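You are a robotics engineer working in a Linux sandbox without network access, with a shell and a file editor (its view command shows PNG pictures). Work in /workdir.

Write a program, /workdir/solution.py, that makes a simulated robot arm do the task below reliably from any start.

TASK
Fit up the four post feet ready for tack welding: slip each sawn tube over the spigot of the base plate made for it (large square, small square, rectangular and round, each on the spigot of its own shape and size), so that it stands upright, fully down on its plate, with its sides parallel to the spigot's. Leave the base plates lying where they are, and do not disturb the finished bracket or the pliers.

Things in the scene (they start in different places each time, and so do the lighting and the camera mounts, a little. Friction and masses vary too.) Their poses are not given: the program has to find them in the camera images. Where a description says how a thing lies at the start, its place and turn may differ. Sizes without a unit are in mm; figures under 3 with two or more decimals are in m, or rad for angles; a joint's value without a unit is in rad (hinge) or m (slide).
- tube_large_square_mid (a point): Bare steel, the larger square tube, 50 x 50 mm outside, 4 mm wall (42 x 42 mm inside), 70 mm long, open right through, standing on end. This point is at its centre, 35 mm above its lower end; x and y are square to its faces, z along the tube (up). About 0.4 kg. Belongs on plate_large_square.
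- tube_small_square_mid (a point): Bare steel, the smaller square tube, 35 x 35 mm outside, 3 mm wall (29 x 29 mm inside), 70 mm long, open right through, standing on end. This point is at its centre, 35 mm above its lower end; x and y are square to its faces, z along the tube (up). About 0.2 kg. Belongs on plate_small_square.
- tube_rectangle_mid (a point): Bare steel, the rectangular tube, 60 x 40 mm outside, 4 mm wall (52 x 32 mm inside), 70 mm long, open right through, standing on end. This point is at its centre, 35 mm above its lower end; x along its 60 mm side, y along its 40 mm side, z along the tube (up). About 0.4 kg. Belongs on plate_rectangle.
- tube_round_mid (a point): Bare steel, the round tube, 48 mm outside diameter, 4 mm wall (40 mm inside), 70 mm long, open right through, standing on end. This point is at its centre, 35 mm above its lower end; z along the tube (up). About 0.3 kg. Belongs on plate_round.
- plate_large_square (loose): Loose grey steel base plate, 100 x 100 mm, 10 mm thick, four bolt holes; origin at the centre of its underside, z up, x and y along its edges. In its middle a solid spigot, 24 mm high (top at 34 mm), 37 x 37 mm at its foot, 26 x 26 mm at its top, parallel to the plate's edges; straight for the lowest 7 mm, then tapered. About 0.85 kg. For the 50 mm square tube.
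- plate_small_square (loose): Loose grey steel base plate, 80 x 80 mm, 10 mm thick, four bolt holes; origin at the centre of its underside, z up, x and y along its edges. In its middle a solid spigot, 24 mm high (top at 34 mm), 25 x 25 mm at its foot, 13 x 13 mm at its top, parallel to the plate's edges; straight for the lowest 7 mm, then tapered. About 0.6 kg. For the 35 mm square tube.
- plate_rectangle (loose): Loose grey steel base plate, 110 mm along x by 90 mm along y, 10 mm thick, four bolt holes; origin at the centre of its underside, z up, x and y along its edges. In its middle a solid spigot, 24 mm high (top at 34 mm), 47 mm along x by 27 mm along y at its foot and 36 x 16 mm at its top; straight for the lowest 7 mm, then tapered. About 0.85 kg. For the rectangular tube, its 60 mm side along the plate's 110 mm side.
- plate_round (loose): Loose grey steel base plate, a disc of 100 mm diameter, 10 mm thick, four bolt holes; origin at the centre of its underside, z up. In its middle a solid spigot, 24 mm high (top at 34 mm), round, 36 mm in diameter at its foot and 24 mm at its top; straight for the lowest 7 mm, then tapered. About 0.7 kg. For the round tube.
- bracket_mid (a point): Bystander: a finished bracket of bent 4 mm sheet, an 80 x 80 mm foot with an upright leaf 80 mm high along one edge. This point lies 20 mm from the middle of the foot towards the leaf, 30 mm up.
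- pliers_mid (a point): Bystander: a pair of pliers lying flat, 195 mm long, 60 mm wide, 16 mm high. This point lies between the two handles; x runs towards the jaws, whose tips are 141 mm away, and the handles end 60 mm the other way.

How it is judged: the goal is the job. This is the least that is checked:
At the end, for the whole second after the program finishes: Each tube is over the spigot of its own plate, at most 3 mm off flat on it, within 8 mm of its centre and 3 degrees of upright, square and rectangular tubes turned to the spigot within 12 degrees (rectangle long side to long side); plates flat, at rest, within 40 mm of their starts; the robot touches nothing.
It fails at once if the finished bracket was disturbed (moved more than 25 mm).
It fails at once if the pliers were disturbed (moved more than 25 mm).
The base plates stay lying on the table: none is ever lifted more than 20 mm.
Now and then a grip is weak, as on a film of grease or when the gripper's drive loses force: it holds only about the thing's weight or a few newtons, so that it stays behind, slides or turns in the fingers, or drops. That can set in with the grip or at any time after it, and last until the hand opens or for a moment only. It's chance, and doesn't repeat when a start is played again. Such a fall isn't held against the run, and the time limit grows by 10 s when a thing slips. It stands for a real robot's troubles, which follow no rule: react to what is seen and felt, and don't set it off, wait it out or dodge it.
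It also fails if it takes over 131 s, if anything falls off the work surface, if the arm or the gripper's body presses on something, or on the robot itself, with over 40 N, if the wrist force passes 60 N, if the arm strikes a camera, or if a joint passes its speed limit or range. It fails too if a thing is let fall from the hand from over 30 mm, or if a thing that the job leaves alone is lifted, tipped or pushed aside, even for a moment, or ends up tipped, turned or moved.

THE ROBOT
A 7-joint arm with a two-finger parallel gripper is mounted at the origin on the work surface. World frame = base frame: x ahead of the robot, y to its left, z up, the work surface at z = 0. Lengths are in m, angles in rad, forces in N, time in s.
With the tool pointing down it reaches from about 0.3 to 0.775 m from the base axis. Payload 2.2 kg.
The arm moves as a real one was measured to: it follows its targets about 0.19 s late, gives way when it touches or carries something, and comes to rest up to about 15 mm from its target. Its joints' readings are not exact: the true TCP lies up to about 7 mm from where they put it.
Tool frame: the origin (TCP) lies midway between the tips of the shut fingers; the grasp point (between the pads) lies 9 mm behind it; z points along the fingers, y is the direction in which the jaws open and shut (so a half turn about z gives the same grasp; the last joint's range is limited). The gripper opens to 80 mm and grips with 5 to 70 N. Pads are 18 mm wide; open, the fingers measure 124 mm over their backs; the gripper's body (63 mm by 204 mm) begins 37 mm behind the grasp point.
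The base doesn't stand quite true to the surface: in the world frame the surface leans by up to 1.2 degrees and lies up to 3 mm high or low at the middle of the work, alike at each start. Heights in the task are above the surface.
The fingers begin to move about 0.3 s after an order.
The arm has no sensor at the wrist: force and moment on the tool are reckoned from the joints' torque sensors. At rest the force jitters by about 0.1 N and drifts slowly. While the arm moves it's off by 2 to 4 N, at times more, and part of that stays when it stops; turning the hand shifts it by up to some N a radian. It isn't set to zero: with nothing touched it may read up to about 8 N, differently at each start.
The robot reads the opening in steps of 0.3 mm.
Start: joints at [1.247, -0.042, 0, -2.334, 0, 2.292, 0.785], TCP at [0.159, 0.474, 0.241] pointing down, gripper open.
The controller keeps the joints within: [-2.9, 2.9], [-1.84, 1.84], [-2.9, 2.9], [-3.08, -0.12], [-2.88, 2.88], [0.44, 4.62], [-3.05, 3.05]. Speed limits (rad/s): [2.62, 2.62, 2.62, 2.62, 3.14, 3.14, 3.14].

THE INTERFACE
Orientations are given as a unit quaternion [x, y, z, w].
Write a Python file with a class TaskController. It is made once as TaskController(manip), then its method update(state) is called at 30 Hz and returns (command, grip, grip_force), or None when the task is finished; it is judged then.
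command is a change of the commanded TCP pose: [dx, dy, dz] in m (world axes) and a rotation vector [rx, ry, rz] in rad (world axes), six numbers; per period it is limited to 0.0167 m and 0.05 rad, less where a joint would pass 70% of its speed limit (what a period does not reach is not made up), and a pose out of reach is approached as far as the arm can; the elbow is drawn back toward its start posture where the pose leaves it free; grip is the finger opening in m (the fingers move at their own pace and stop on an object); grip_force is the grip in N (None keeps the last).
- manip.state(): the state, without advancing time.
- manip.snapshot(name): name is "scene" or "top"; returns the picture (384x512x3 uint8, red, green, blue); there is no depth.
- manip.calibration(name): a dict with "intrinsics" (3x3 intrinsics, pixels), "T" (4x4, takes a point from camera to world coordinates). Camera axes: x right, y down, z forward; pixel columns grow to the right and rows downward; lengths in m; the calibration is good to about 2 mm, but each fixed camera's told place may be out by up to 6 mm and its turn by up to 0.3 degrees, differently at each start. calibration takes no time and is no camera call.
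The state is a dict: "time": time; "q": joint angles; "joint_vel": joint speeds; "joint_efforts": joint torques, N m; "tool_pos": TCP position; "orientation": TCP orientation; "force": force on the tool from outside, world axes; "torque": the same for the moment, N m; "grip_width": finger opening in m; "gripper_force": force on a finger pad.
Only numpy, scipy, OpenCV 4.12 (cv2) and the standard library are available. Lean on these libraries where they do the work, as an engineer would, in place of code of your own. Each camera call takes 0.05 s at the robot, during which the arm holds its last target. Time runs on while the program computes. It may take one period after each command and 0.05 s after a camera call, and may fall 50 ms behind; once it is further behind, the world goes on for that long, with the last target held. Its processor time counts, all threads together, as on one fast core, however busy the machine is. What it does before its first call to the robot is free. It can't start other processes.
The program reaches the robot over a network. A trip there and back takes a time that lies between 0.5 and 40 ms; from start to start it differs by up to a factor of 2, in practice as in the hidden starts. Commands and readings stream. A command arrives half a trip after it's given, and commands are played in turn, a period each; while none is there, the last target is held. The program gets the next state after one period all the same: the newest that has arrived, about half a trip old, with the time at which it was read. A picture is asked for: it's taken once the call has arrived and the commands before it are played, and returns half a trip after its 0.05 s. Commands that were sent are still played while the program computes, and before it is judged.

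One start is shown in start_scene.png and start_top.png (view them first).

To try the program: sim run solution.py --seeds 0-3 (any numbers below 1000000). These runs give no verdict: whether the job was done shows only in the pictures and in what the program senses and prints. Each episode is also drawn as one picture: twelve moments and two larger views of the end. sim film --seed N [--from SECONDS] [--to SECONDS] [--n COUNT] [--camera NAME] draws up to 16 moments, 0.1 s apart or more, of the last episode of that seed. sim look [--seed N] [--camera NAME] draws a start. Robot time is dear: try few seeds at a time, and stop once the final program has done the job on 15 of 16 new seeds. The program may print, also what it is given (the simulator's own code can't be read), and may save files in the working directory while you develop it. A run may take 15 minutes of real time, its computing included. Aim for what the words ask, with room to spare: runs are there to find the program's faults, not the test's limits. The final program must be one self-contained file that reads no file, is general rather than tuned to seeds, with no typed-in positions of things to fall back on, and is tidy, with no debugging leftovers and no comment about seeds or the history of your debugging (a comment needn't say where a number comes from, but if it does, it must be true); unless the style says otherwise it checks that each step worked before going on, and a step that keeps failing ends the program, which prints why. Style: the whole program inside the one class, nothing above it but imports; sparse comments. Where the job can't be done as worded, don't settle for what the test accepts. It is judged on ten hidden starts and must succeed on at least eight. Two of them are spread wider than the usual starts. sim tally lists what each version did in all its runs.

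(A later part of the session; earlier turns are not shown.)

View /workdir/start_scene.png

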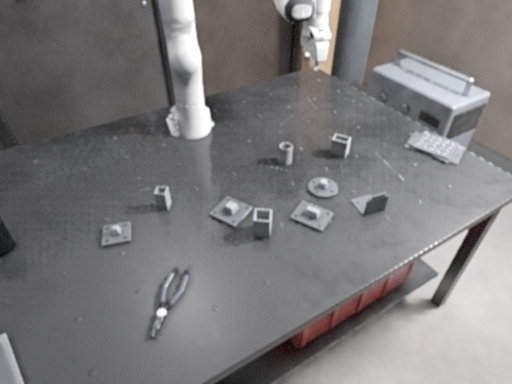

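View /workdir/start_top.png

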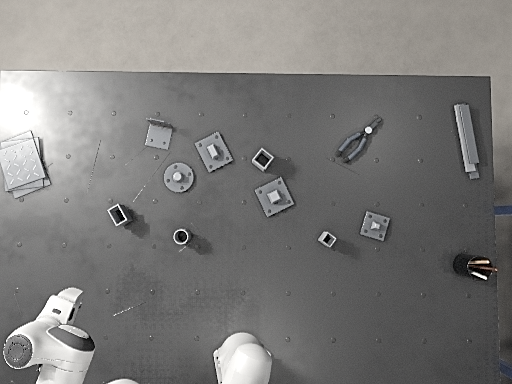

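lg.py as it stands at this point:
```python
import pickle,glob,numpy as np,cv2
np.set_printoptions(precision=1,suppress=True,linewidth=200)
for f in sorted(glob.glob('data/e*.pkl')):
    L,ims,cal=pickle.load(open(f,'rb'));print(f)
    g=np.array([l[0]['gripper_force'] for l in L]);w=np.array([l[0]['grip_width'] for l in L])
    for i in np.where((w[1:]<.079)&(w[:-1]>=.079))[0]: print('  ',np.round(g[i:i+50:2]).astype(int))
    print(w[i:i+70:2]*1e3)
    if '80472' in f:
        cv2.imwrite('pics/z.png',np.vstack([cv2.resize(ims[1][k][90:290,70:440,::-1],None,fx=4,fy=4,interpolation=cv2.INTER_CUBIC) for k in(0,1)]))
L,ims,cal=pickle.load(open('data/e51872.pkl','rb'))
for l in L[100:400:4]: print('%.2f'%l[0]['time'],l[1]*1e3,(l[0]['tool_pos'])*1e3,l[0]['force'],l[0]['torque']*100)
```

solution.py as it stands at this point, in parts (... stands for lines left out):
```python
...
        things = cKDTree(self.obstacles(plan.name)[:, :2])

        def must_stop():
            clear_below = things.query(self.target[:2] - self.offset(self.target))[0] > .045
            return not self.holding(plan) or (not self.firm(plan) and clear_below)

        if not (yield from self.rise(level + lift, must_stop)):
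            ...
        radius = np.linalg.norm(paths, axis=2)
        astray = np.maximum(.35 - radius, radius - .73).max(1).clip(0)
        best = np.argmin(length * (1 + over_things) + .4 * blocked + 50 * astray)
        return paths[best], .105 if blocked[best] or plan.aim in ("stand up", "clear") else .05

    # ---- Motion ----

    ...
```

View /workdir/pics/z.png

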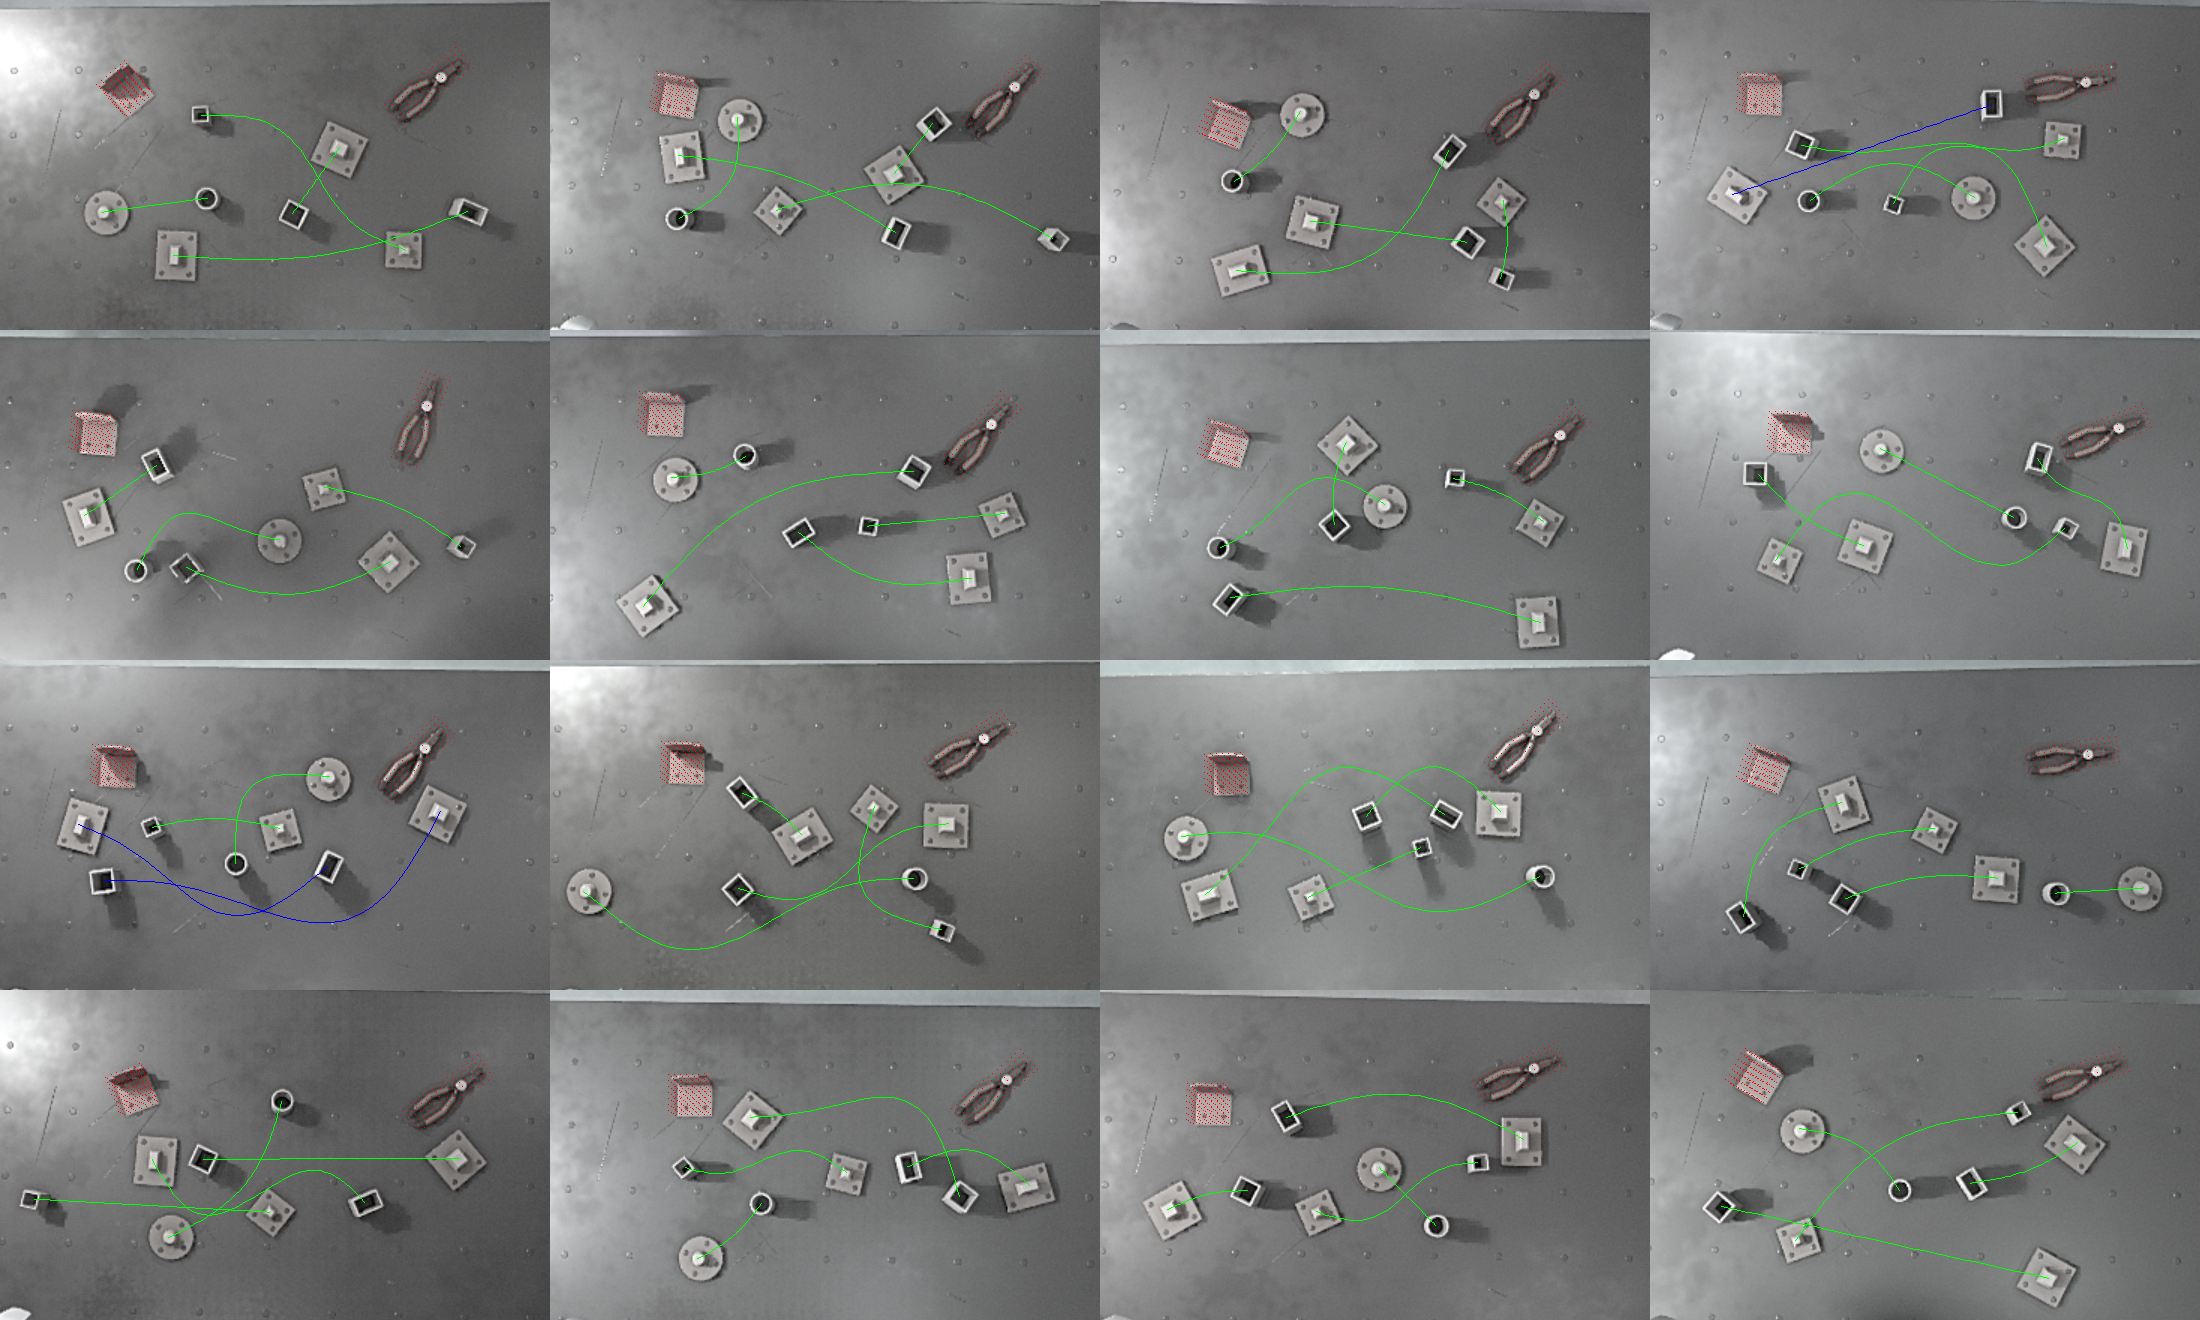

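```bash
cd /workdir; python3 - <<'E'
s=open('solution.py').read()
s=s.replace("""            clear_below = things.query(self.target[:2] - self.offset(self.target))[0] > .045
""","""            after_braking = (2 * self.target - self.history[0])[:2]
            clear_below = things.query(after_braking - self.offset(after_braking))[0] > .045
""")
s=s.replace("""        return paths[best], .105 if blocked[best] or plan.aim in ("stand up", "clear") else .05
""","""        if blocked[best] or plan.aim in ("stand up", "clear"):
            return paths[best], .105
        return paths[best], .05 if over_things[best] else .025
""")
open('solution.py','w').write(s)
E
cat > wrap.txt <<'E'

import pickle
Base=TaskController
class TaskController(Base):
    def __init__(s,m):
        Base.__init__(s,m);s.log=[];s.ims=[];s.id=int(s.camera['T'][0,3]*1e7)%100000;np.set_printoptions(precision=1,suppress=True,linewidth=200);print('id',s.id)
    def update(s,st):
        r=Base.update(s,st)
        g=s.steps;n=[]
        while g is not None and hasattr(g,'gi_code'): n.append(g.gi_code.co_name);g=g.gi_yieldfrom
        s.log.append((st,s.target.copy(),s.hand_pose(),s.trim.copy(),'/'.join(dict.fromkeys(n[1:]))))
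        if r is None or len(s.log)%600==0: pickle.dump((s.log,s.ims,s.camera),open('/workdir/data/r%d.pkl'%s.id,'wb'))
        if r is None and hasattr(s,'p0'): print('plates moved',np.array([np.linalg.norm(s.plates[n][:2]-s.p0[n][:2]) for n in s.PARTS])*1e3,'off',np.array([np.linalg.norm(s.plates[n][:2]-s.tubes[n].pose[:2]) for n in s.PARTS])*1e3,'yaw',np.degrees([s.plates[n][2]-s.tubes[n].pose[2] for n in s.PARTS])[:3])
        return r
    def photograph(s):
        if s.plates and not hasattr(s,'p0'): s.p0=dict(s.plates)
        yield from Base.photograph(s);s.ims.append((s.image,dict(s.tubes),dict(s.plates)))
    def learn_offset(s,*a):
        h=s.hand_eye;Base.learn_offset(s,*a)
        if s.equations: e=np.array(s.equations[-2:]);print('      innov',(e[:,6]-e[:,:6]@h)*1e3,'he',s.hand_eye*1e3)
    def descend(s,h,v,**k):
        e0=(s.position-s.target[:3])*1e3
        r=yield from Base.descend(s,h,v,**k)
        if k or r: print('      %.1f descend v%.3f'%(s.state['time'],v),e0,r,(s.position-np.r_[s.target[:2],h])*1e3,'%.0fN'%s.state['gripper_force'])
        return r
E
cat solution.py wrap.txt > dev.py; sim run dev.py --seeds 0-3
```

```text
seed 0: ran (68.01 s, 1.41 s of it while the program computed)
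  peaks (forces smoothed over 0.04 s; joint_speed as a share of its limit): {'wrist_N': 9.06, 'joint_speed': 0.6}
  printed:
    id 51872
          11.2 descend v0.050 [-1.  -0.1  0. ] True [-0.2 -0.2 22.2] 60N
     14.6 s  calibrate with the small square tube: now standing
          innov [ 0.4 -4.4] he [-1.2 -4.6  0.  -0.   0.   0. ]
          24.0 descend v0.035 [ 0.7  1.5 -0.7] False [-0.7  0.8 14. ] 60N
     27.3 s  fit the round tube: now seated
          innov [ 1.6 -0.3] he [-1.  -4.   0.3  0.4 -0.8  2.1]
          37.6 descend v0.035 [-0.1 -0.7 -0.5] False [-0.2 -0.8 12.2] 60N
     40.7 s  fit the large square tube: now seated
          innov [ 0.1 -1.3] he [-1.  -3.9  0.8 -0.8 -1.6  3.1]
          50.4 descend v0.035 [ 2.1 -0.1 -0.4] True [-0.4  0.3 15.1] 60N
     53.4 s  fit the rectangular tube: now seated
          innov [-0.8 -0.2] he [-1.2 -4.1  0.4 -0.4 -1.6  3.9]
     57.6 s  poor grip: 35 mm, 21 N
          63.2 descend v0.035 [-0.2 -0.2  2. ] True [ 1.1 -0.  20.5] 60N
     66.5 s  fit the small square tube: now seated
          innov [ 0.5 -1.8] he [-1.2 -4.1  0.5 -0.7 -0.8  4.1]
     66.5 s  all four tubes are seated
    plates moved [1.4 0.4 0.1 0.5] off [1.9 2.3 0.8 0.9] yaw [-0.  -0.6 -0.3]
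seed 1: ran (68.33 s, 1.9 s of it while the program computed)
  peaks (forces smoothed over 0.04 s; joint_speed as a share of its limit): {'wrist_N': 9.77, 'joint_speed': 0.61}
  printed:
    id 80472
          11.0 descend v0.050 [-1.4  0.   1.1] True [-0.5  0.3 21.8] 60N
     14.0 s  calibrate with the small square tube: now standing
          innov [-13.5 -10.6] he [  6.2 -12.2   0.   -0.   -0.    0.1]
          24.8 descend v0.035 [-0.1  0.6  1.7] False [ 1.3  0.3 13.7] 57N
     28.2 s  fit the round tube: now seated
          innov [1.8 2. ] he [  6.3 -11.8   0.3   0.2   2.1   2.7]
     32.4 s  poor grip: 50 mm, 15 N
          38.4 descend v0.035 [-0.1 -0.4  1.4] True [-0.9 -0.1 15.4] 60N
     41.5 s  fit the large square tube: now seated
          innov [-1.8 -0.8] he [  6.6 -12.   -0.4  -0.8   2.4   4. ]
          51.3 descend v0.035 [0.  0.5 1.1] False [-0.5 -0.3 12.6] 60N
     55.0 s  fit the rectangular tube: now seated
          innov [-0.5  1.5] he [  6.4 -11.9  -1.2  -2.6   2.6   5. ]
          64.0 descend v0.035 [-0.3 -0.4  1.5] False [ 0.1  0.  13. ] 60N
     66.8 s  fit the small square tube: now seated
          innov [ 0.9 -0.2] he [  6.3 -11.8  -0.6  -3.4   2.5   5. ]
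     66.8 s  all four tubes are seated
    plates moved [0.1 0.3 0.2 0.1] off [0.8 1.4 1.8 1.6] yaw [-1.3 -2.  -0. ]
seed 2: ran (66.65 s, 2.62 s of it while the program computed)
  peaks (forces smoothed over 0.04 s; joint_speed as a share of its limit): {'wrist_N': 8.67, 'joint_speed': 0.6}
  printed:
    id 95652
          12.8 descend v0.050 [-1.1 -0.3  1.7] True [-2.  -0.6 21.9] 60N
     15.9 s  calibrate with the small square tube: now standing
          innov [-3.9 -9.1] he [-4.6 -4.4 -0.  -0.   0.1  0.1]
          24.6 descend v0.035 [ 0.4 -0.6  0.4] True [ 2.   0.  14.5] 60N
     27.4 s  fit the round tube: now seated
          innov [1.3 0.7] he [-4.6 -3.8  0.9 -0.2  1.4  1.7]
          37.6 descend v0.035 [-0.5  0.2  1.6] False [-2.2  1.  15.3] 60N
     41.0 s  fit the rectangular tube: now seated
          innov [-0.3 -0.6] he [-4.4 -3.7  0.9 -0.2  2.2  2.3]
          49.9 descend v0.035 [ 0.1 -0.2 -0.4] True [ 1.   2.  14.9] 60N
     53.1 s  fit the large square tube: now seated
          innov [ 0.3 -0.6] he [-4.2 -3.5  0.9 -0.4  2.   3.2]
          62.4 descend v0.035 [-0.   0.7 -0.4] True [ 2.1  1.1 12.3] 60N
     65.1 s  fit the small square tube: now seated
          innov [2.1 0.8] he [-5.1 -2.8  0.7 -2.1  1.5  4.5]
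     65.1 s  all four tubes are seated
    plates moved [0.1 0.2 0.1 0.1] off [2.8 1.7 2.  1.6] yaw [-1.4 -0.2  0.6]
seed 3: ran (78.37 s, 2.02 s of it while the program computed)
  peaks (forces smoothed over 0.04 s; joint_speed as a share of its limit): {'wrist_N': 11.28, 'joint_speed': 0.62}
  printed:
    id 26102
          12.4 descend v0.050 [ 0.1 -0.7  0.1] True [ 0.6 -1.6 22.1] 60N
     15.9 s  calibrate with the small square tube: now standing
          innov [1.4 1.7] he [-0.9  1.1  0.  -0.   0.  -0. ]
          24.7 descend v0.035 [ 0.5 -0.4  2.4] True [ 0.7  1.5 15.6] 60N
     27.8 s  fit the round tube: now seated
          innov [ 2.1 -0.4] he [-0.4  2.4 -0.5  0.8  0.7  2.1]
          37.0 descend v0.035 [-0.5 -1.1  1.7] False [ 1.6 -0.9 12.9] 60N
     40.0 s  fit the large square tube: now seated
          innov [-1.8  1.4] he [ 1.9  2.   0.1 -0.8  4.1  1.5]
          49.5 descend v0.035 [1.1 0.9 0.1] True [ 0.7  0.4 15.3] 60N
     52.8 s  fit the rectangular tube: now seated
          innov [ 0.7 -0.8] he [ 1.3  2.2 -0.4 -0.9  2.7  1.9]
          61.4 descend v0.050 [-4.8  6.2 -0.9] True [ 3.9 -2.6 24.9] 60N
     64.3 s  fit the small square tube: now standing
     68.5 s  poor grip: 35 mm, 33 N
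          74.1 descend v0.035 [0.2 0.3 0.5] True [ 1.4  0.8 13.7] 60N
     76.9 s  fit the small square tube: now seated
          innov [ 1.6 -1.2] he [ 2.2  2.5 -1.  -2.   2.3  2.3]
     76.9 s  all four tubes are seated
    plates moved [0.1 0.1 0.4 0.8] off [1.8 0.6 1.3 1.1] yaw [-0.8  0.3 -0.6]
seed 0 drawn, picture: /workdir/pics/film_26_0.png
seed 1 drawn, picture: /workdir/pics/film_26_1.png
seed 2 drawn, picture: /workdir/pics/film_26_2.png
seed 3 drawn, picture: /workdir/pics/film_26_3.png
4 run
```

View /workdir/pics/film_26_0.png

```bash
cd /workdir; cat > lg.py <<'E'
import pickle,sys,numpy as np
np.set_printoptions(precision=1,suppress=True,linewidth=220)
L=pickle.load(open(f'data/r{sys.argv[1]}.pkl','rb'))[0]
for st,t,h,tr,n in L[::int(sys.argv[4]) if len(sys.argv)>4 else 3]:
    if float(sys.argv[2])<st['time']<float(sys.argv[3]): print('%.2f'%st['time'],t[:3]*1e3,(h-t)*[1e3,1e3,1e3,57,57],'z%.1f'%(h[2]*1e3),tr[:3]*1e3,st['force'],'%.1f %.0f'%(st['grip_width']*1e3,st['gripper_force']),n[9:])
E
python3 lg.py 51872 57 65; echo; python3 lg.py 51872 35.5 39.5; echo;  python3 lg.py 26102 57.5 62
```

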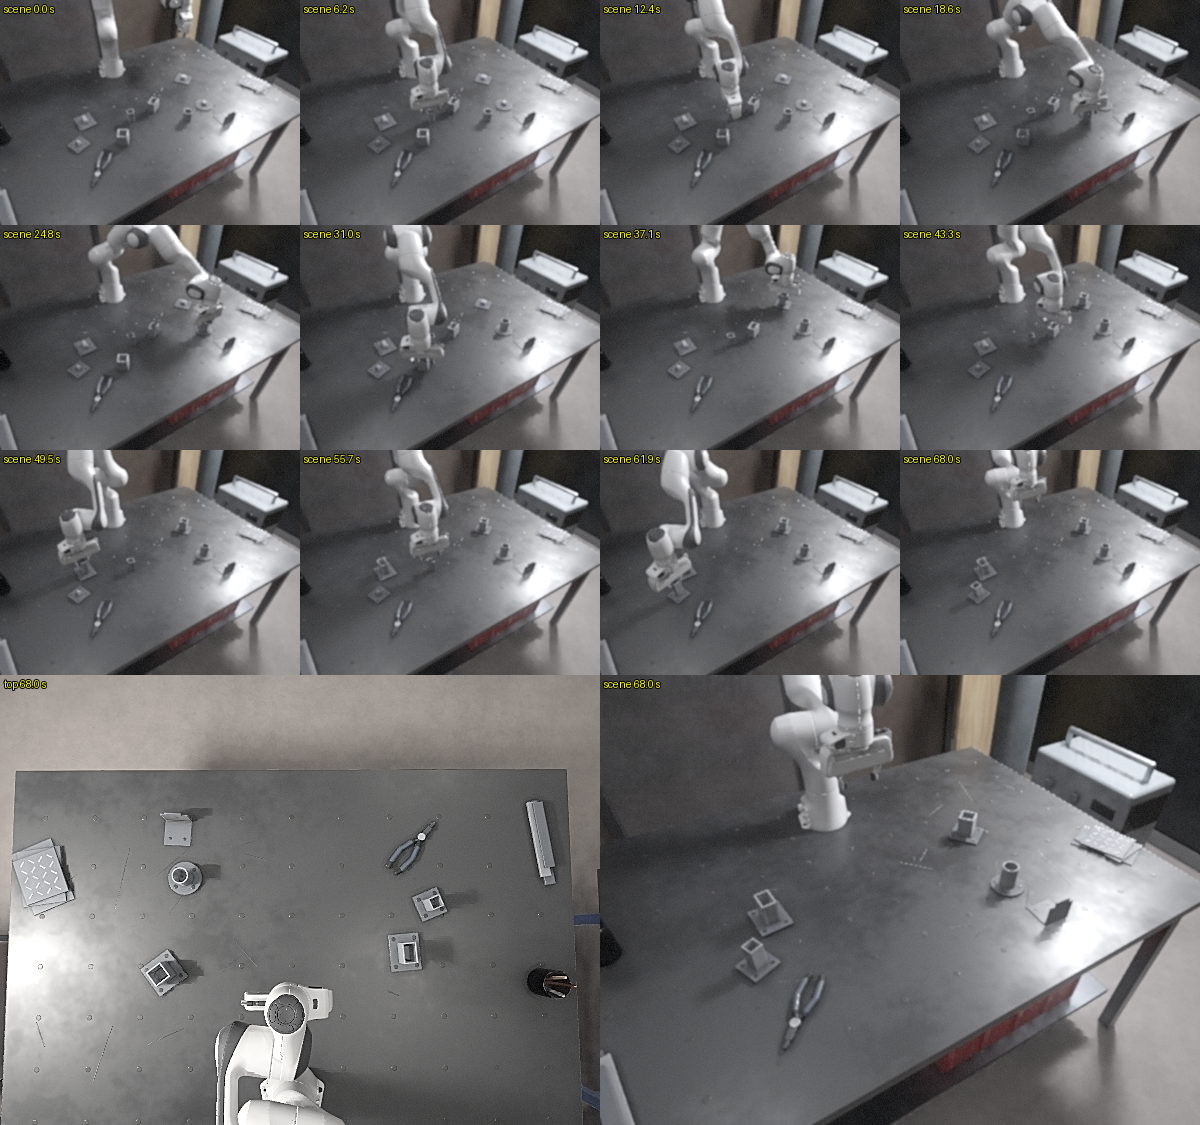

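```text
57.04 [ 500.5 -105.9   43. ] [ 1.6 -0.7  6.1  0.   0.2] z49.1 [ 5.7 -2.4  4.2] [ 4.9 -3.9 -2.4] 65.2 0 pick/wait
57.14 [ 500.5 -105.9   43. ] [ 1.6 -0.7  6.   0.   0.2] z49.0 [ 5.2 -2.1  4.2] [ 5.  -4.  -2.2] 55.2 0 pick/wait
57.24 [ 500.5 -105.9   43. ] [ 1.5 -0.7  6.   0.1  0.2] z49.0 [ 4.8 -1.9  4.2] [ 5.  -3.9 -2.2] 45.3 0 pick/wait
57.34 [ 500.5 -105.9   43. ] [ 1.5 -0.8  5.9  0.1  0.2] z48.9 [ 4.3 -1.7  4.2] [ 4.8 -3.5 -1.6] 35.3 4 pick/wait
57.44 [ 500.5 -105.9   43. ] [ 1.5 -0.8  5.9  0.1  0.2] z48.9 [ 3.9 -1.5  4.2] [ 5.2 -3.8 -1.9] 34.6 60 pick/wait
57.54 [ 500.5 -105.9   43. ] [ 1.5 -0.8  5.9  0.1  0.2] z48.9 [ 3.4 -1.2  4.2] [ 5.  -3.8 -1.4] 35.0 26 pick/wait
57.64 [ 500.5 -105.9   43. ] [ 1.5 -0.8  5.9  0.1  0.2] z48.9 [ 3.  -1.   4.2] [ 5.1 -3.8 -1.4] 35.0 20 pick/open_to/wait
57.74 [ 500.5 -105.9   43. ] [ 1.5 -0.8  5.9  0.   0.2] z48.9 [ 2.5 -0.8  4.2] [ 5.  -4.1 -1.6] 35.0 20 pick/open_to/wait
57.84 [ 500.5 -105.9   43. ] [ 1.5 -0.8  5.9 -0.1  0.2] z48.9 [ 2.1 -0.5  4.2] [ 5.4 -4.1 -1.7] 35.0 20 pick/open_to/wait
57.94 [ 500.5 -105.9   43. ] [ 1.5 -0.7  5.8 -0.2  0.2] z48.8 [ 1.6 -0.3  4.2] [ 5.4 -3.7 -2.6] 37.7 0 pick/open_to/wait
58.04 [ 500.5 -105.9   43. ] [ 1.4 -0.4  5.6 -0.3  0.1] z48.6 [ 1.2 -0.2  4.2] [ 5.5 -3.4 -2.5] 45.3 0 pick/wait
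58.14 [ 500.5 -105.9   43. ] [ 1.4 -0.   5.5 -0.4  0.1] z48.5 [ 0.8 -0.1  4.2] [ 5.1 -3.8 -2.3] 46.6 0 pick/wait
58.24 [ 500.5 -105.9   43. ] [ 1.4  0.2  5.4 -0.4  0.1] z48.4 [ 0.4 -0.2  4.2] [ 5.  -4.1 -2.3] 47.0 0 pick/wait
58.34 [ 500.5 -105.9   43. ] [ 1.2  0.4  5.3 -0.3  0.1] z48.3 [ 0.  -0.3  4.2] [ 5.1 -3.9 -2. ] 46.3 0 pick/wait
58.44 [ 500.5 -105.9   43. ] [ 0.9  0.4  5.1 -0.3  0. ] z48.1 [-0.3 -0.4  4.2] [ 5.8 -4.  -2.2] 38.4 0 pick/wait
58.54 [ 500.5 -105.9   43. ] [ 0.7  0.3  5.  -0.2  0. ] z48.0 [-0.5 -0.5  4.2] [ 5.6 -3.3 -0.5] 34.6 60 pick/wait
58.64 [ 500.5 -105.9   43. ] [ 0.7  0.3  5.  -0.1  0. ] z48.0 [-0.7 -0.6  4.2] [ 5.5 -3.3 -0.5] 34.6 60 pick/wait
58.74 [ 500.5 -105.9   45.7] [ 0.7  0.3  2.3 -0.   0. ] z48.0 [-1.  -0.7  3.2] [ 5.5 -3.1 -0.2] 34.6 60 carry/rise/move/follow
58.84 [ 500.5 -105.9   55.9] [ 0.7  0.3 -7.9  0.   0. ] z48.0 [-1.2 -0.7  1.8] [ 5.5 -2.8 -0. ] 34.6 60 carry/rise/move/follow
58.94 [ 500.5 -105.9   67.9] [  0.8   0.2 -19.8   0.    0. ] z48.1 [-1.4 -0.8  0.8] [ 5.9 -3.  -3.1] 34.6 60 carry/rise/move/follow
59.04 [ 500.5 -105.9   79.9] [  1.   -0.  -31.3   0.1   0.1] z48.6 [-1.7 -0.8  0.7] [ 6.  -3.4 -5.4] 34.6 60 carry/rise/move/follow
59.14 [ 500.5 -105.9   91.9] [  1.4  -0.6 -39.3   0.    0.1] z52.6 [-2.  -0.7  0.9] [ 5.7 -3.7 -7.6] 34.6 60 carry/rise/move/follow
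59.24 [ 500.5 -105.9   98. ] [  2.1  -1.2 -36.5   0.    0. ] z61.5 [-2.6 -0.4  1. ] [ 6.1 -3.5 -7. ] 34.6 60 carry/rise/move/follow
59.34 [ 501.2 -111.9   98. ] [  2.6   4.2 -24.   -0.6   0. ] z74.0 [-3.4  0.1  1.2] [ 6.2 -3.3 -8.1] 34.6 60 carry/follow
59.44 [ 502.7 -126.8   98. ] [  1.8  18.7 -12.6  -1.9   0.2] z85.4 [-4.6  0.7  1.8] [ 7.3 -3.6 -6.8] 34.6 60 carry/follow
59.54 [ 505.3 -150.7   98. ] [-1.4 40.1 -6.5 -3.6  0.3] z91.5 [-5.4  1.2  3. ] [ 6.6 -2.3 -6.3] 34.6 60 carry/follow
59.64 [ 508.7 -183.2   98. ] [-6.7 64.2 -5.  -5.4  0.3] z93.0 [-5.6  1.1  3.6] [ 7.1 -0.6 -5.2] 34.6 60 carry/follow
59.74 [ 512.4 -218.    98. ] [-13.3  81.5  -3.9  -6.7   0.2] z94.1 [-5.4  0.9  3.9] [ 6.5 -0.2 -7.2] 34.6 60 carry/follow
59.84 [ 516.1 -252.8   98. ] [-18.   87.8  -0.7  -7.4   0.1] z97.3 [-5.2  0.7  4. ] [ 6.7 -1.4 -4.9] 34.6 60 carry/follow
59.94 [ 519.8 -287.6   98. ] [-20.5  86.8   3.   -7.8   0.2] z101.0 [-5.   0.6  3.9] [ 7.5 -1.7 -6.1] 34.6 60 carry/follow
60.04 [ 523.5 -322.4   98. ] [-22.   83.9   5.4  -8.    0.2] z103.4 [-4.9  0.4  3.7] [ 6.7 -0.9 -6. ] 34.6 60 carry/follow
60.14 [ 527.2 -357.2   98. ] [-23.2  82.3   6.1  -8.1   0.1] z104.1 [-4.7  0.4  3.6] [ 6.4 -1.4 -5.6] 34.6 60 carry/follow
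60.24 [ 530.3 -386.7   98. ] [-23.4  77.2   5.8  -7.7  -0.1] z103.8 [-4.6  0.4  3.4] [ 5.  -0.9 -4.8] 34.6 60 carry/follow
60.34 [ 532.4 -406.8   98. ] [-22.2  63.7   5.2  -6.4  -0.2] z103.2 [-4.4  0.3  3.3] [ 5.6 -0.2 -6.6] 34.6 60 carry/follow
60.44 [ 533.5 -416.8   98. ] [-20.3  42.8   4.3  -4.5  -0.3] z102.3 [-4.2  0.1  3.1] [ 6.6 -1.8 -7. ] 34.6 60 carry/follow
60.54 [ 533.5 -416.9   95. ] [-17.9  18.6   5.7  -2.5  -0.4] z100.7 [-3.8 -0.1  2.8] [ 6.5 -2.9 -5.3] 34.6 60 insert/move/follow
60.64 [ 533.5 -416.9   94. ] [-15.8   3.7   4.2  -1.3  -0.5] z98.2 [-2.9 -0.4  2.7] [ 5.5 -3.7 -4.5] 34.6 60 insert/settle
60.74 [ 533.5 -416.9   94. ] [-13.3  -1.2   0.6  -0.7  -0.5] z94.6 [-1.4 -0.4  3. ] [ 4.7 -3.2 -4.7] 34.6 60 insert/settle
60.84 [ 533.5 -416.9   94. ] [-10.3  -0.2  -2.7  -0.3  -0.4] z91.3 [ 0.1 -0.1  3.5] [ 5.5 -3.  -5.2] 34.6 60 insert/settle
60.94 [ 533.5 -416.9   94. ] [-7.6  1.6 -3.9  0.  -0.3] z90.0 [ 1.6 -0.5  4.6] [ 6.2 -3.3 -4.8] 34.6 60 insert/settle
61.04 [ 533.5 -416.9   94. ] [-5.4  2.5 -3.3  0.2 -0.2] z90.7 [ 3.1 -1.2  5.7] [ 6.5 -2.9 -5.3] 34.6 60 insert/settle
61.14 [ 533.5 -416.9   94. ] [-3.9  2.2 -1.6  0.3 -0.1] z92.4 [ 4.4 -1.9  6.4] [ 6.1 -3.  -5.1] 35.0 19 insert/settle
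61.24 [ 533.5 -416.9   94. ] [-2.6  1.4  0.2  0.3 -0. ] z94.2 [ 5.3 -2.4  6.5] [ 6.7 -2.4 -6.5] 34.6 60 insert/settle
61.34 [ 533.5 -416.9   94. ] [-1.4  0.6  1.5  0.2  0. ] z95.5 [ 5.9 -2.6  6.1] [ 6.4 -1.5 -5.5] 34.6 60 insert/settle
61.44 [ 533.5 -416.9   94. ] [-0.5 -0.1  2.   0.2  0.1] z96.0 [ 6.1 -2.7  5.6] [ 5.6 -1.4 -5.5] 34.6 60 insert/settle
61.54 [ 533.5 -416.9   92.4] [ 0.2 -0.5  3.2  0.2  0.1] z95.7 [ 6.1 -2.6  5.6] [ 5.1 -1.1 -5.5] 34.6 60 insert/descend/follow
61.64 [ 533.5 -416.9   89.1] [ 0.5 -0.7  5.7  0.1  0.1] z94.8 [ 6.  -2.4  5.6] [ 5.4 -0.6 -5.7] 34.6 60 insert/descend/follow
61.74 [ 533.5 -416.9   85.6] [ 0.4 -0.5  7.8  0.1  0.1] z93.4 [ 5.8 -2.2  5.6] [ 5.3 -1.3 -5.6] 34.6 60 insert/descend/follow
61.84 [ 533.5 -416.9   82.1] [-0.1 -0.1  9.   0.1 -0. ] z91.0 [ 5.8 -2.1  5.6] [ 6.2 -0.7 -5.3] 34.6 60 insert/descend/follow
61.94 [ 533.5 -416.9   78.6] [-0.9  0.6  9.3  0.1 -0.1] z87.9 [ 6.  -2.2  5.6] [ 6.8 -0.4 -5.2] 34.6 60 insert/descend/follow
62.04 [ 533.5 -416.9   75.1] [-1.6  1.2  9.4  0.1 -0.3] z84.5 [ 6.4 -2.5  5.6] [ 7.3  0.4 -4.5] 34.6 60 insert/descend/follow
62.14 [ 533.5 -416.9   71.6] [-2.2  1.7  9.5  0.1 -0.4] z81.1 [ 7.  -3.   5.6] [ 6.3  0.3 -4.4] 34.6 60 insert/descend/follow
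62.24 [ 533.5 -416.9   68.1] [-2.3  1.9  9.9  0.1 -0.4] z78.0 [ 7.7 -3.5  5.6] [ 5.1 -0.4 -5. ] 34.6 60 insert/descend/follow
62.34 [ 533.5 -416.9   64.6] [-1.8  1.6 10.2  0.2 -0.3] z74.8 [ 8.3 -4.1  5.6] [ 4.3 -1.1 -4. ] 34.6 60 insert/descend/follow
62.44 [ 533.5 -416.9   61.1] [-1.   1.2 10.3  0.2 -0.2] z71.4 [ 8.3 -4.1  5.6] [ 4.3 -1.1 -4. ] 34.6 60 insert/descend/follow
62.54 [ 533.5 -416.9   57.6] [-0.4  0.9 10.2  0.2 -0. ] z67.8 [ 8.3 -4.1  5.6] [ 4.  -0.9 -4.2] 34.6 60 insert/descend/follow
62.64 [ 533.5 -416.9   54.1] [-0.1  0.8 10.3  0.2  0. ] z64.4 [ 8.3 -4.1  5.6] [2.5 0.7 4.5] 34.6 60 insert/descend/follow
62.74 [ 533.5 -416.9   50.6] [ 0.3  0.6 13.9  0.2  0. ] z64.5 [ 8.3 -4.1  5.6] [ 3.  -0.6 -0.1] 34.6 60 insert/descend/follow
62.84 [ 533.5 -416.9   47.1] [ 0.4  0.5 17.3  0.2  0.1] z64.4 [ 8.3 -4.1  5.6] [ 2.5 -0.2  1.5] 34.6 60 insert/descend/follow
62.94 [ 533.5 -416.9   44.2] [ 0.5  0.5 20.1  0.2  0.1] z64.3 [ 8.3 -4.1  5.6] [1.8 0.1 3.5] 34.6 60 insert/descend/follow
63.04 [ 533.5 -416.9   47. ] [ 0.6  0.4 17.2  0.2  0.1] z64.2 [ 8.3 -4.1  5.6] [1.5 0.1 5.2] 34.6 60 insert/descend/follow
63.14 [ 533.5 -416.9   58.1] [1.  0.1 6.2 0.2 0.1] z64.3 [ 8.3 -4.1  5.6] [2.3 0.1 5.1] 34.6 60 insert/descend/follow
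63.24 [ 533.5 -416.9   62.3] [ 1.1 -0.   2.2  0.2  0.2] z64.5 [ 8.3 -4.1  5.6] [ 2.4 -0.5  0.7] 34.6 60 wait
63.34 [ 533.5 -416.9   62.3] [ 1.3 -0.1  2.4  0.2  0.2] z64.6 [ 8.3 -4.1  5.6] [ 3.2 -0.9 -2.5] 34.6 60 wait
63.44 [ 533.5 -416.9   62.3] [ 1.3 -0.1  2.4  0.2  0.2] z64.6 [ 8.3 -4.1  5.6] [ 3.2 -0.9 -2.5] 34.6 60 release/open_to/wait
63.54 [ 533.5 -416.9   62.3] [ 1.3 -0.1  2.4  0.2  0.2] z64.6 [ 8.3 -4.1  5.6] [ 3.1 -0.9 -2.4] 34.6 60 release/open_to/wait
63.64 [ 533.5 -416.9   62.3] [ 1.3 -0.1  2.4  0.2  0.2] z64.6 [ 8.3 -4.1  5.6] [ 3.  -0.9 -2.5] 34.6 60 release/open_to/wait
63.74 [ 533.5 -416.9   62.3] [ 1.3 -0.1  2.4  0.2  0.2] z64.6 [ 8.3 -4.1  5.6] [ 3.  -0.9 -2.6] 34.6 60 release/open_to/wait
63.84 [ 533.5 -416.9   62.3] [ 1.8 -0.4  2.9  0.2  0.2] z65.1 [ 8.3 -4.1  5.6] [ 4.5 -0.6 -2.4] 40.1 0 release/open_to/wait
63.94 [ 533.5 -416.9   62.3] [ 2.6 -1.1  3.9  0.2  0.3] z66.1 [ 8.3 -4.1  5.6] [ 5.1 -0.6 -2.5] 49.4 0 release/open_to/wait
64.04 [ 533.5 -416.9   62.3] [ 3.1 -1.4  4.4  0.2  0.3] z66.7 [ 8.3 -4.1  5.6] [ 5.1 -0.7 -2.8] 59.3 0 release/open_to/wait
64.14 [ 533.5 -416.9   62.3] [ 3.2 -1.5  4.5  0.2  0.3] z66.8 [ 8.3 -4.1  5.6] [ 4.8 -0.7 -2.7] 69.6 0 release/open_to/wait
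64.24 [ 533.5 -416.9   64.9] [ 3.2 -1.5  1.8  0.2  0.3] z66.8 [ 7.7 -3.8  4.7] [ 4.8 -0.8 -2.7] 78.2 0 release/rise/move/follow
64.34 [ 533.5 -416.9   75.1] [ 3.2 -1.5 -8.4  0.2  0.3] z66.8 [ 6.7 -3.3  3.3] [ 4.7 -0.9 -2.6] 79.9 0 release/rise/move/follow
64.44 [ 533.5 -416.9   87.1] [  3.5  -1.7 -20.    0.2   0.4] z67.1 [ 5.8 -2.9  2.4] [ 4.8 -1.  -2.7] 79.9 0 release/rise/move/follow
64.54 [ 533.5 -416.9   99.1] [  4.7  -2.7 -29.4   0.2   0.5] z69.8 [ 4.5 -2.2  2.3] [ 4.4 -0.7 -3.1] 79.9 0 release/rise/move/follow
64.64 [ 533.5 -416.9  111.1] [  6.2  -4.  -34.5   0.1   0.7] z76.7 [ 3.  -1.1  2.5] [ 5.4 -0.7 -4.1] 79.9 0 release/rise/move/follow
64.74 [ 533.5 -416.9  122.4] [  6.6  -4.7 -34.8   0.1   0.7] z87.6 [1.5 0.3 2.6] [ 6.2  0.4 -5.7] 79.9 0 release/rise/move/follow
64.84 [ 533.  -416.1  125.3] [  6.8  -5.4 -24.4   0.2   0.6] z100.9 [-0.   1.7  2.8] [ 4.3 -0.7 -4.9] 79.9 0 hotograph/move/follow
64.94 [ 528.8 -408.6  128.1] [ 10.5 -12.3 -13.8   0.6   0.5] z114.3 [-1.5  2.9  3. ] [ 5.3 -0.1 -3.8] 79.9 0 hotograph/move/follow

35.51 [336.6 377.6  92.9] [ 1.2 -2.  -0.5 -0.6 -0.1] z92.4 [ 2.4  0.6 11.8] [ 3.6 -9.4 -8. ] 49.7 60 insert/settle
35.61 [336.6 377.6  92.9] [ 0.7 -1.6 -0.5 -0.5 -0. ] z92.4 [ 2.1  1.2 11.9] [ 3.6 -9.9 -8.1] 49.7 60 insert/settle
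35.71 [336.6 377.6  92.9] [ 0.1 -1.  -0.5 -0.4  0. ] z92.4 [ 2.   1.5 12.1] [ 4.  -9.5 -7.8] 49.7 60 insert/settle
35.81 [336.6 377.6  91.3] [-0.5 -0.4  1.1 -0.3  0. ] z92.4 [ 2.1  1.7 12.1] [ 3.5 -9.8 -7.5] 49.7 60 insert/descend/follow
35.91 [336.6 377.6  87.9] [-0.9 -0.   4.5 -0.2  0.1] z92.5 [ 2.4  1.7 12.1] [  3.3 -10.2  -7.3] 49.7 60 insert/descend/follow
36.01 [336.6 377.6  84.4] [-1.   0.   8.  -0.2  0.1] z92.4 [ 2.7  1.7 12.1] [  3.4 -10.   -6.8] 49.7 60 insert/descend/follow
36.11 [336.6 377.6  80.9] [-0.9 -0.2 11.4 -0.1  0.2] z92.3 [ 2.9  1.7 12.1] [ 3.7 -9.8 -6.7] 49.7 60 insert/descend/follow
36.21 [336.6 377.6  77.4] [-0.7 -0.8 14.3 -0.1  0.2] z91.8 [ 3.2  1.9 12.1] [ 4.2 -9.5 -6.2] 49.7 60 insert/descend/follow
36.31 [336.6 377.6  73.9] [-0.6 -1.3 16.   0.   0.2] z90.0 [ 3.4  2.2 12.1] [ 3.9 -8.6 -6.5] 49.7 60 insert/descend/follow
36.41 [336.6 377.6  70.4] [-0.6 -1.7 16.5  0.1  0.2] z86.9 [ 3.6  2.7 12.1] [ 3.4 -8.8 -6.4] 49.7 60 insert/descend/follow
36.51 [336.6 377.6  66.9] [-0.8 -2.1 16.1  0.1  0.2] z83.1 [ 3.8  3.3 12.1] [ 3.4 -8.2 -6.5] 49.7 60 insert/descend/follow
36.61 [336.6 377.6  63.4] [-1.1 -2.4 15.7  0.2  0.2] z79.1 [ 4.1  4.  12.1] [ 3.4 -8.2 -6. ] 49.7 60 insert/descend/follow
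36.71 [336.6 377.6  59.9] [-1.5 -2.7 15.3  0.2  0.2] z75.3 [ 4.5  4.8 12.1] [ 2.7 -8.1 -5.6] 49.7 60 insert/descend/follow
36.81 [336.6 377.6  56.4] [-1.9 -2.8 15.2  0.2  0.2] z71.7 [ 4.7  5.1 12.1] [ 3.5 -8.6 -5.4] 49.7 60 insert/descend/follow
36.91 [336.6 377.6  52.9] [-2.  -2.8 15.4  0.2  0.1] z68.3 [ 4.7  5.1 12.1] [ 5.5 -8.  -5.2] 49.7 60 insert/descend/follow
37.01 [336.6 377.6  49.4] [-1.4 -2.2 16.   0.2  0.1] z65.5 [ 4.7  5.1 12.1] [ 4.8 -8.1 -5.9] 49.7 60 insert/descend/follow
37.11 [336.6 377.6  45.9] [-0.8 -1.7 16.6  0.2  0.1] z62.6 [ 4.7  5.1 12.1] [ 4.5 -8.  -4.7] 49.7 60 insert/descend/follow
37.21 [336.6 377.6  43.1] [-0.9 -1.1 16.4  0.2  0.1] z59.5 [ 4.7  5.1 12.1] [ 5.2 -9.2 -5. ] 49.7 60 insert/descend/follow
37.31 [336.6 377.6  42.9] [-0.8 -1.2 13.   0.2  0.1] z55.9 [ 4.7  5.1 12.1] [ 4.8 -9.8 -5. ] 49.7 60 insert/descend/wait
37.41 [336.6 377.6  42.9] [-0.2 -0.8 12.3  0.2  0.1] z55.1 [ 4.7  5.1 12.1] [  4.7 -10.3  -3.1] 49.7 60 insert/descend/wait
37.51 [336.6 377.6  42.9] [-0.2 -0.8 12.2  0.2  0.1] z55.1 [ 4.7  5.1 12.1] [  4.5 -10.9  -2.1] 49.7 60 insert/descend/wait
37.61 [336.6 377.6  42.9] [-0.2 -0.7 12.2  0.3  0.2] z55.1 [ 4.7  5.1 12.1] [  4.5 -11.   -2.1] 49.7 60 wait
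37.71 [336.6 377.6  42.9] [-0.2 -0.7 12.2  0.3  0.2] z55.1 [ 4.7  5.1 12.1] [  4.3 -10.9  -2. ] 49.7 60 wait
37.81 [336.6 377.6  42.9] [-0.2 -0.7 12.2  0.3  0.2] z55.1 [ 4.7  5.1 12.1] [  4.2 -11.   -1.7] 49.7 60 release/open_to/wait
37.91 [336.6 377.6  42.9] [-0.2 -0.7 12.2  0.3  0.2] z55.1 [ 4.7  5.1 12.1] [  4.3 -11.1  -1.8] 49.7 60 release/open_to/wait
38.01 [336.6 377.6  42.9] [-0.2 -0.7 12.3  0.3  0.2] z55.1 [ 4.7  5.1 12.1] [  4.3 -10.9  -1.9] 49.7 60 release/open_to/wait
38.11 [336.6 377.6  42.9] [-0.1 -0.6 12.3  0.4  0.3] z55.1 [ 4.7  5.1 12.1] [  4.6 -10.8  -1.8] 50.4 0 release/open_to/wait
38.21 [336.6 377.6  42.9] [ 0.4 -0.4 12.5  0.4  0.3] z55.4 [ 4.7  5.1 12.1] [  5.1 -11.4  -1.8] 58.0 0 release/open_to/wait
38.31 [336.6 377.6  42.9] [ 0.8 -0.3 12.8  0.4  0.3] z55.6 [ 4.7  5.1 12.1] [  5.6 -11.3  -2.3] 67.9 0 release/open_to/wait
38.41 [336.6 377.6  43.8] [ 1.1 -0.3 12.   0.4  0.3] z55.7 [ 4.5  5.1 11.6] [  5.6 -11.3  -1.9] 77.2 0 release/rise/move/follow
38.51 [336.6 377.6  51.8] [ 1.1 -0.3  4.   0.4  0.3] z55.7 [ 4.2  5.2 10.1] [  5.5 -11.2  -2. ] 79.6 0 release/rise/move/follow
38.61 [336.6 377.6  63.8] [ 1.2 -0.1 -7.9  0.4  0.3] z55.9 [3.9 5.2 8.7] [  5.2 -11.3  -2.5] 79.9 0 release/rise/move/follow
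38.71 [336.6 377.6  75.8] [  2.4   1.2 -18.7   0.4   0.2] z57.1 [3.3 5.  8.4] [  5.3 -10.6  -3.3] 79.9 0 release/rise/move/follow
38.81 [336.6 377.6  87.8] [  4.2   3.1 -26.4   0.2   0.1] z61.3 [2.2 4.3 8.3] [  5.2 -10.8  -4.9] 79.9 0 release/rise/move/follow
38.91 [336.6 377.6  99.8] [  5.3   3.9 -30.2   0.1   0. ] z69.6 [0.7 3.2 8.3] [ 6.1 -9.2 -5.4] 79.9 0 release/rise/move/follow
39.01 [336.6 377.6 111.8] [  5.7   3.9 -30.6   0.    0.1] z81.2 [-0.8  2.   8.4] [ 4.7 -7.7 -3.9] 79.9 0 release/rise/move/follow
39.11 [336.6 377.6 122.8] [  5.7   3.6 -28.2  -0.1   0.1] z94.6 [-2.3  0.8  8.4] [ 3.4 -5.3 -4.1] 79.9 0 release/rise/move/follow
39.21 [336.5 376.7 125.4] [  5.3   4.1 -17.2  -0.2   0.1] z108.2 [-3.8 -0.2  8.4] [ 3.7 -7.8 -4.6] 79.9 0 hotograph/move/follow
39.31 [335.7 368.4 128.8] [ 5.4 12.2 -8.1 -1.4  0.1] z120.6 [-5.2 -1.1  8.4] [ 4.6 -9.1 -4. ] 79.9 0 hotograph/move/follow
39.41 [334.1 351.8 135.6] [ 5.8 27.7 -7.  -3.4  0.1] z128.6 [-6.3 -1.8  7.9] [ 5.7 -7.3 -3.4] 79.9 0 hotograph/move/follow

57.58 [ 425.6 -507.8   43.9] [ 1.  -1.   2.1  0.   0. ] z46.0 [ 1.9 -5.4  3.7] [ 1.4 -1.5  2.8] 34.6 60 carry/rise/move/follow
57.67 [ 425.6 -507.8   51.9] [ 1.  -1.1 -5.9  0.   0. ] z46.0 [ 1.6 -5.1  2.7] [ 1.7 -1.5  2.9] 34.6 60 carry/rise/move/follow
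57.77 [ 425.6 -507.8   63.9] [  1.   -1.1 -17.8   0.    0. ] z46.1 [ 1.3 -4.7  1.9] [ 2.3 -2.5 -0.3] 34.6 60 carry/rise/move/follow
57.88 [ 425.6 -507.8   75.9] [  1.   -1.3 -29.3   0.    0.1] z46.6 [ 1.  -4.4  1.8] [ 2.2 -2.6 -2.9] 34.6 60 carry/rise/move/follow
57.98 [ 425.6 -507.8   87.9] [  1.9  -2.7 -37.5   0.    0.4] z50.4 [ 0.6 -3.7  2. ] [ 1.8 -2.  -3.8] 34.6 60 carry/rise/move/follow
58.08 [ 425.6 -507.8   96. ] [  3.5  -4.6 -36.9   0.    0.8] z59.1 [-0.3 -2.5  2.1] [ 1.3 -3.5 -4.4] 34.6 60 carry/rise/move/follow
58.17 [ 424.6 -501.9   96. ] [  5.5 -11.3 -24.8   0.    0.9] z71.3 [-1.6 -1.   2.3] [ 0.4 -1.4 -3.2] 34.6 60 carry/follow
58.27 [ 422.1 -487.1   96. ] [  8.5 -25.9 -12.9   0.    0.9] z83.1 [-3.   0.5  2.7] [-0.3 -2.2 -1. ] 34.6 60 carry/follow
58.38 [ 418.  -463.5   96. ] [ 11.3 -45.6  -6.7   0.    0.8] z89.3 [-4.1  1.5  3.8] [ 0.8 -3.  -2. ] 34.6 60 carry/follow
58.48 [ 412.8 -431.2   96. ] [ 12.7 -65.6  -6.6  -0.    0. ] z89.4 [-4.5  2.   4.4] [ 0.6 -4.3 -1.7] 34.6 60 carry/follow
58.58 [ 407.6 -396.6   96. ] [ 13.  -80.3  -8.6  -0.1  -0.9] z87.4 [-4.6  2.2  4.7] [ 0.9 -5.2 -2. ] 34.6 60 carry/follow
58.67 [ 403.1 -361.9   96. ] [ 13.9 -87.7 -10.3  -0.1  -1.3] z85.7 [-4.6  2.4  4.9] [-0.5 -4.3 -2.8] 34.6 60 carry/follow
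58.77 [ 399.4 -327.1   96. ] [ 15.  -88.2 -10.9  -0.1  -1.5] z85.1 [-4.8  2.6  5.1] [ 0.4 -2.1 -3.2] 34.6 60 carry/follow
58.88 [ 396.9 -292.2   96. ] [ 15.1 -85.1 -10.4   0.1  -1.7] z85.6 [-4.9  2.7  5.2] [ 0.1 -2.4 -3.7] 34.6 60 carry/follow
58.98 [ 395.5 -257.2   96. ] [ 13.2 -81.6  -9.3   0.2  -1.8] z86.7 [-5.1  2.8  5.4] [ 1.3 -2.6 -1.2] 34.6 60 carry/follow
59.08 [ 395.3 -225.2   96. ] [  9.6 -75.9  -8.1   0.2  -1.9] z88.0 [-5.3  2.7  5.6] [ 2.2 -2.9 -1.3] 35.0 17 carry/follow
59.17 [ 395.9 -202.3   96. ] [  5.5 -62.2  -7.    0.2  -2. ] z89.0 [-5.4  2.6  5.7] [ 0.1 -3.4 -4. ] 34.6 60 carry/follow
59.27 [ 396.5 -188.3   96. ] [  2.2 -42.   -6.    0.2  -2. ] z90.0 [-5.6  2.4  5.9] [ 0.5 -1.9 -2. ] 34.6 60 carry/follow
59.38 [ 396.8 -183.3   96. ] [ -0.1 -19.4  -4.8   0.2  -2. ] z91.2 [-5.7  2.1  6.2] [ 0.8 -2.7 -2.5] 34.6 60 carry/follow
59.48 [ 396.8 -183.3   96. ] [-2.  -1.5 -3.4  0.2 -1.9] z92.6 [-5.6  1.4  6.7] [ 0.4 -2.  -1.1] 34.6 60 set_down/wait
59.58 [ 396.8 -183.3   96. ] [-3.8  5.8 -2.1  0.2 -1.7] z93.9 [-4.8  0.2  7.3] [ 1.3 -2.6 -1. ] 34.6 60 set_down/wait
59.67 [ 396.8 -183.3   95.7] [-4.8  6.2 -0.6  0.  -1.5] z95.1 [-3.4 -1.3  7.6] [ 1.5 -2.5 -0.4] 34.6 60 set_down/descend/follow
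59.77 [ 396.8 -183.3   92.3] [-3.9  5.3  3.6 -0.  -1.1] z95.9 [-2.1 -2.8  7.6] [ 0.7 -1.7 -1.4] 34.6 60 set_down/descend/follow
59.88 [ 396.8 -183.3   87.3] [-2.8  3.9  9.2 -0.  -0.6] z96.5 [-1.2 -4.2  7.6] [-0.1 -2.1 -0.8] 34.6 60 set_down/descend/follow
59.98 [ 396.8 -183.3   82.3] [-2.3  2.2 14.3 -0.1 -0.1] z96.6 [-0.5 -5.   7.6] [ 0.6 -1.9 -0.4] 34.6 60 set_down/descend/follow
60.08 [ 396.8 -183.3   77.3] [-2.5  0.9 17.9 -0.1  0.3] z95.2 [ 0.2 -5.4  7.6] [ 1.  -1.8 -0.2] 34.6 60 set_down/descend/follow
60.17 [ 396.8 -183.3   72.3] [-2.8  0.1 19.5 -0.1  0.5] z91.8 [ 1.1 -5.5  7.6] [ 1.  -1.4 -0.4] 34.6 60 set_down/descend/follow
60.27 [ 396.8 -183.3   67.3] [-3.3 -0.2 19.6 -0.1  0.5] z86.9 [ 2.  -5.4  7.6] [ 1.1 -0.9 -1.7] 34.6 60 set_down/descend/follow
60.38 [ 396.8 -183.3   62.3] [-4.1  0.1 19.  -0.1  0.4] z81.3 [ 3.1 -5.4  7.6] [ 0.9 -3.  -2.7] 34.6 60 set_down/descend/follow
60.48 [ 396.8 -183.3   57.3] [-4.8  0.6 18.5 -0.1  0.2] z75.8 [ 4.5 -5.5  7.6] [-0.5 -2.8 -1.5] 34.6 60 set_down/descend/follow
60.58 [ 396.8 -183.3   52.3] [-4.7  0.8 18.5 -0.1  0.1] z70.8 [ 5.9 -5.7  7.6] [ 1.2 -1.8 -1. ] 34.6 60 set_down/descend/follow
60.67 [ 396.8 -183.3   47.3] [-3.7  0.4 18.8 -0.1  0. ] z66.1 [ 7.1 -5.9  7.6] [ 1.1 -2.  -1. ] 34.6 60 set_down/descend/follow
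60.77 [ 396.8 -183.3   42.3] [-2.3 -0.3 19.2 -0.  -0. ] z61.5 [ 8.  -5.9  7.6] [ 0.7 -1.4  0.5] 34.6 60 set_down/descend/follow
60.88 [ 396.8 -183.3   37.3] [-1.  -0.9 19.3 -0.  -0. ] z56.7 [ 8.4 -5.7  7.6] [-0.  -2.   0.4] 34.6 60 set_down/descend/follow
60.98 [ 396.8 -183.3   32.3] [ 0.  -1.2 19.3 -0.  -0. ] z51.6 [ 8.5 -5.4  7.6] [ 0.2 -1.9  0.3] 34.6 60 set_down/descend/follow
61.08 [ 396.8 -183.3   28.4] [ 1.9 -1.9 20.4 -0.   0.2] z48.8 [ 8.5 -5.4  7.6] [-0.7 -1.5  5.7] 34.6 60 set_down/descend/follow
61.17 [ 396.8 -183.3   28.7] [ 3.2 -2.4 20.1 -0.   0.3] z48.8 [ 8.5 -5.4  7.6] [-2.2 -1.3  9.5] 34.6 60 set_down/descend/follow
61.27 [ 396.8 -183.3   37.7] [ 3.6 -2.5 11.1 -0.   0.5] z48.8 [ 8.5 -5.4  7.6] [-2.4 -1.2 10.6] 34.6 60 set_down/descend/follow
61.38 [ 396.8 -183.3   46.8] [ 3.7 -2.5  2.1 -0.   0.5] z48.8 [ 8.5 -5.4  7.6] [-2.4 -0.9  9.5] 34.6 60 set_down/descend/follow
61.48 [ 396.8 -183.3   46.8] [ 4.3 -2.7  2.3 -0.   0.6] z49.1 [ 8.5 -5.4  7.6] [-0.5 -1.8  0.3] 34.6 60 wait
61.58 [ 396.8 -183.3   46.8] [ 4.5 -2.6  2.4  0.   0.6] z49.2 [ 8.5 -5.4  7.6] [-0.3 -2.  -0.9] 34.6 60 wait
61.67 [ 396.8 -183.3   46.8] [ 4.5 -2.5  2.4  0.   0.6] z49.2 [ 8.5 -5.4  7.6] [-0.  -1.9 -0.7] 34.6 60 release/open_to/wait
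61.77 [ 396.8 -183.3   46.8] [ 4.6 -2.4  2.4  0.   0.6] z49.2 [ 8.5 -5.4  7.6] [ 0.  -2.2 -0.9] 34.6 60 release/open_to/wait
61.88 [ 396.8 -183.3   46.8] [ 4.6 -2.3  2.4  0.1  0.6] z49.2 [ 8.5 -5.4  7.6] [-0.1 -2.  -0.9] 34.6 60 release/open_to/wait
61.98 [ 396.8 -183.3   46.8] [ 4.8 -2.3  2.5  0.1  0.6] z49.3 [ 8.5 -5.4  7.6] [-0.  -1.8  1.1] 37.4 0 release/open_to/wait
```

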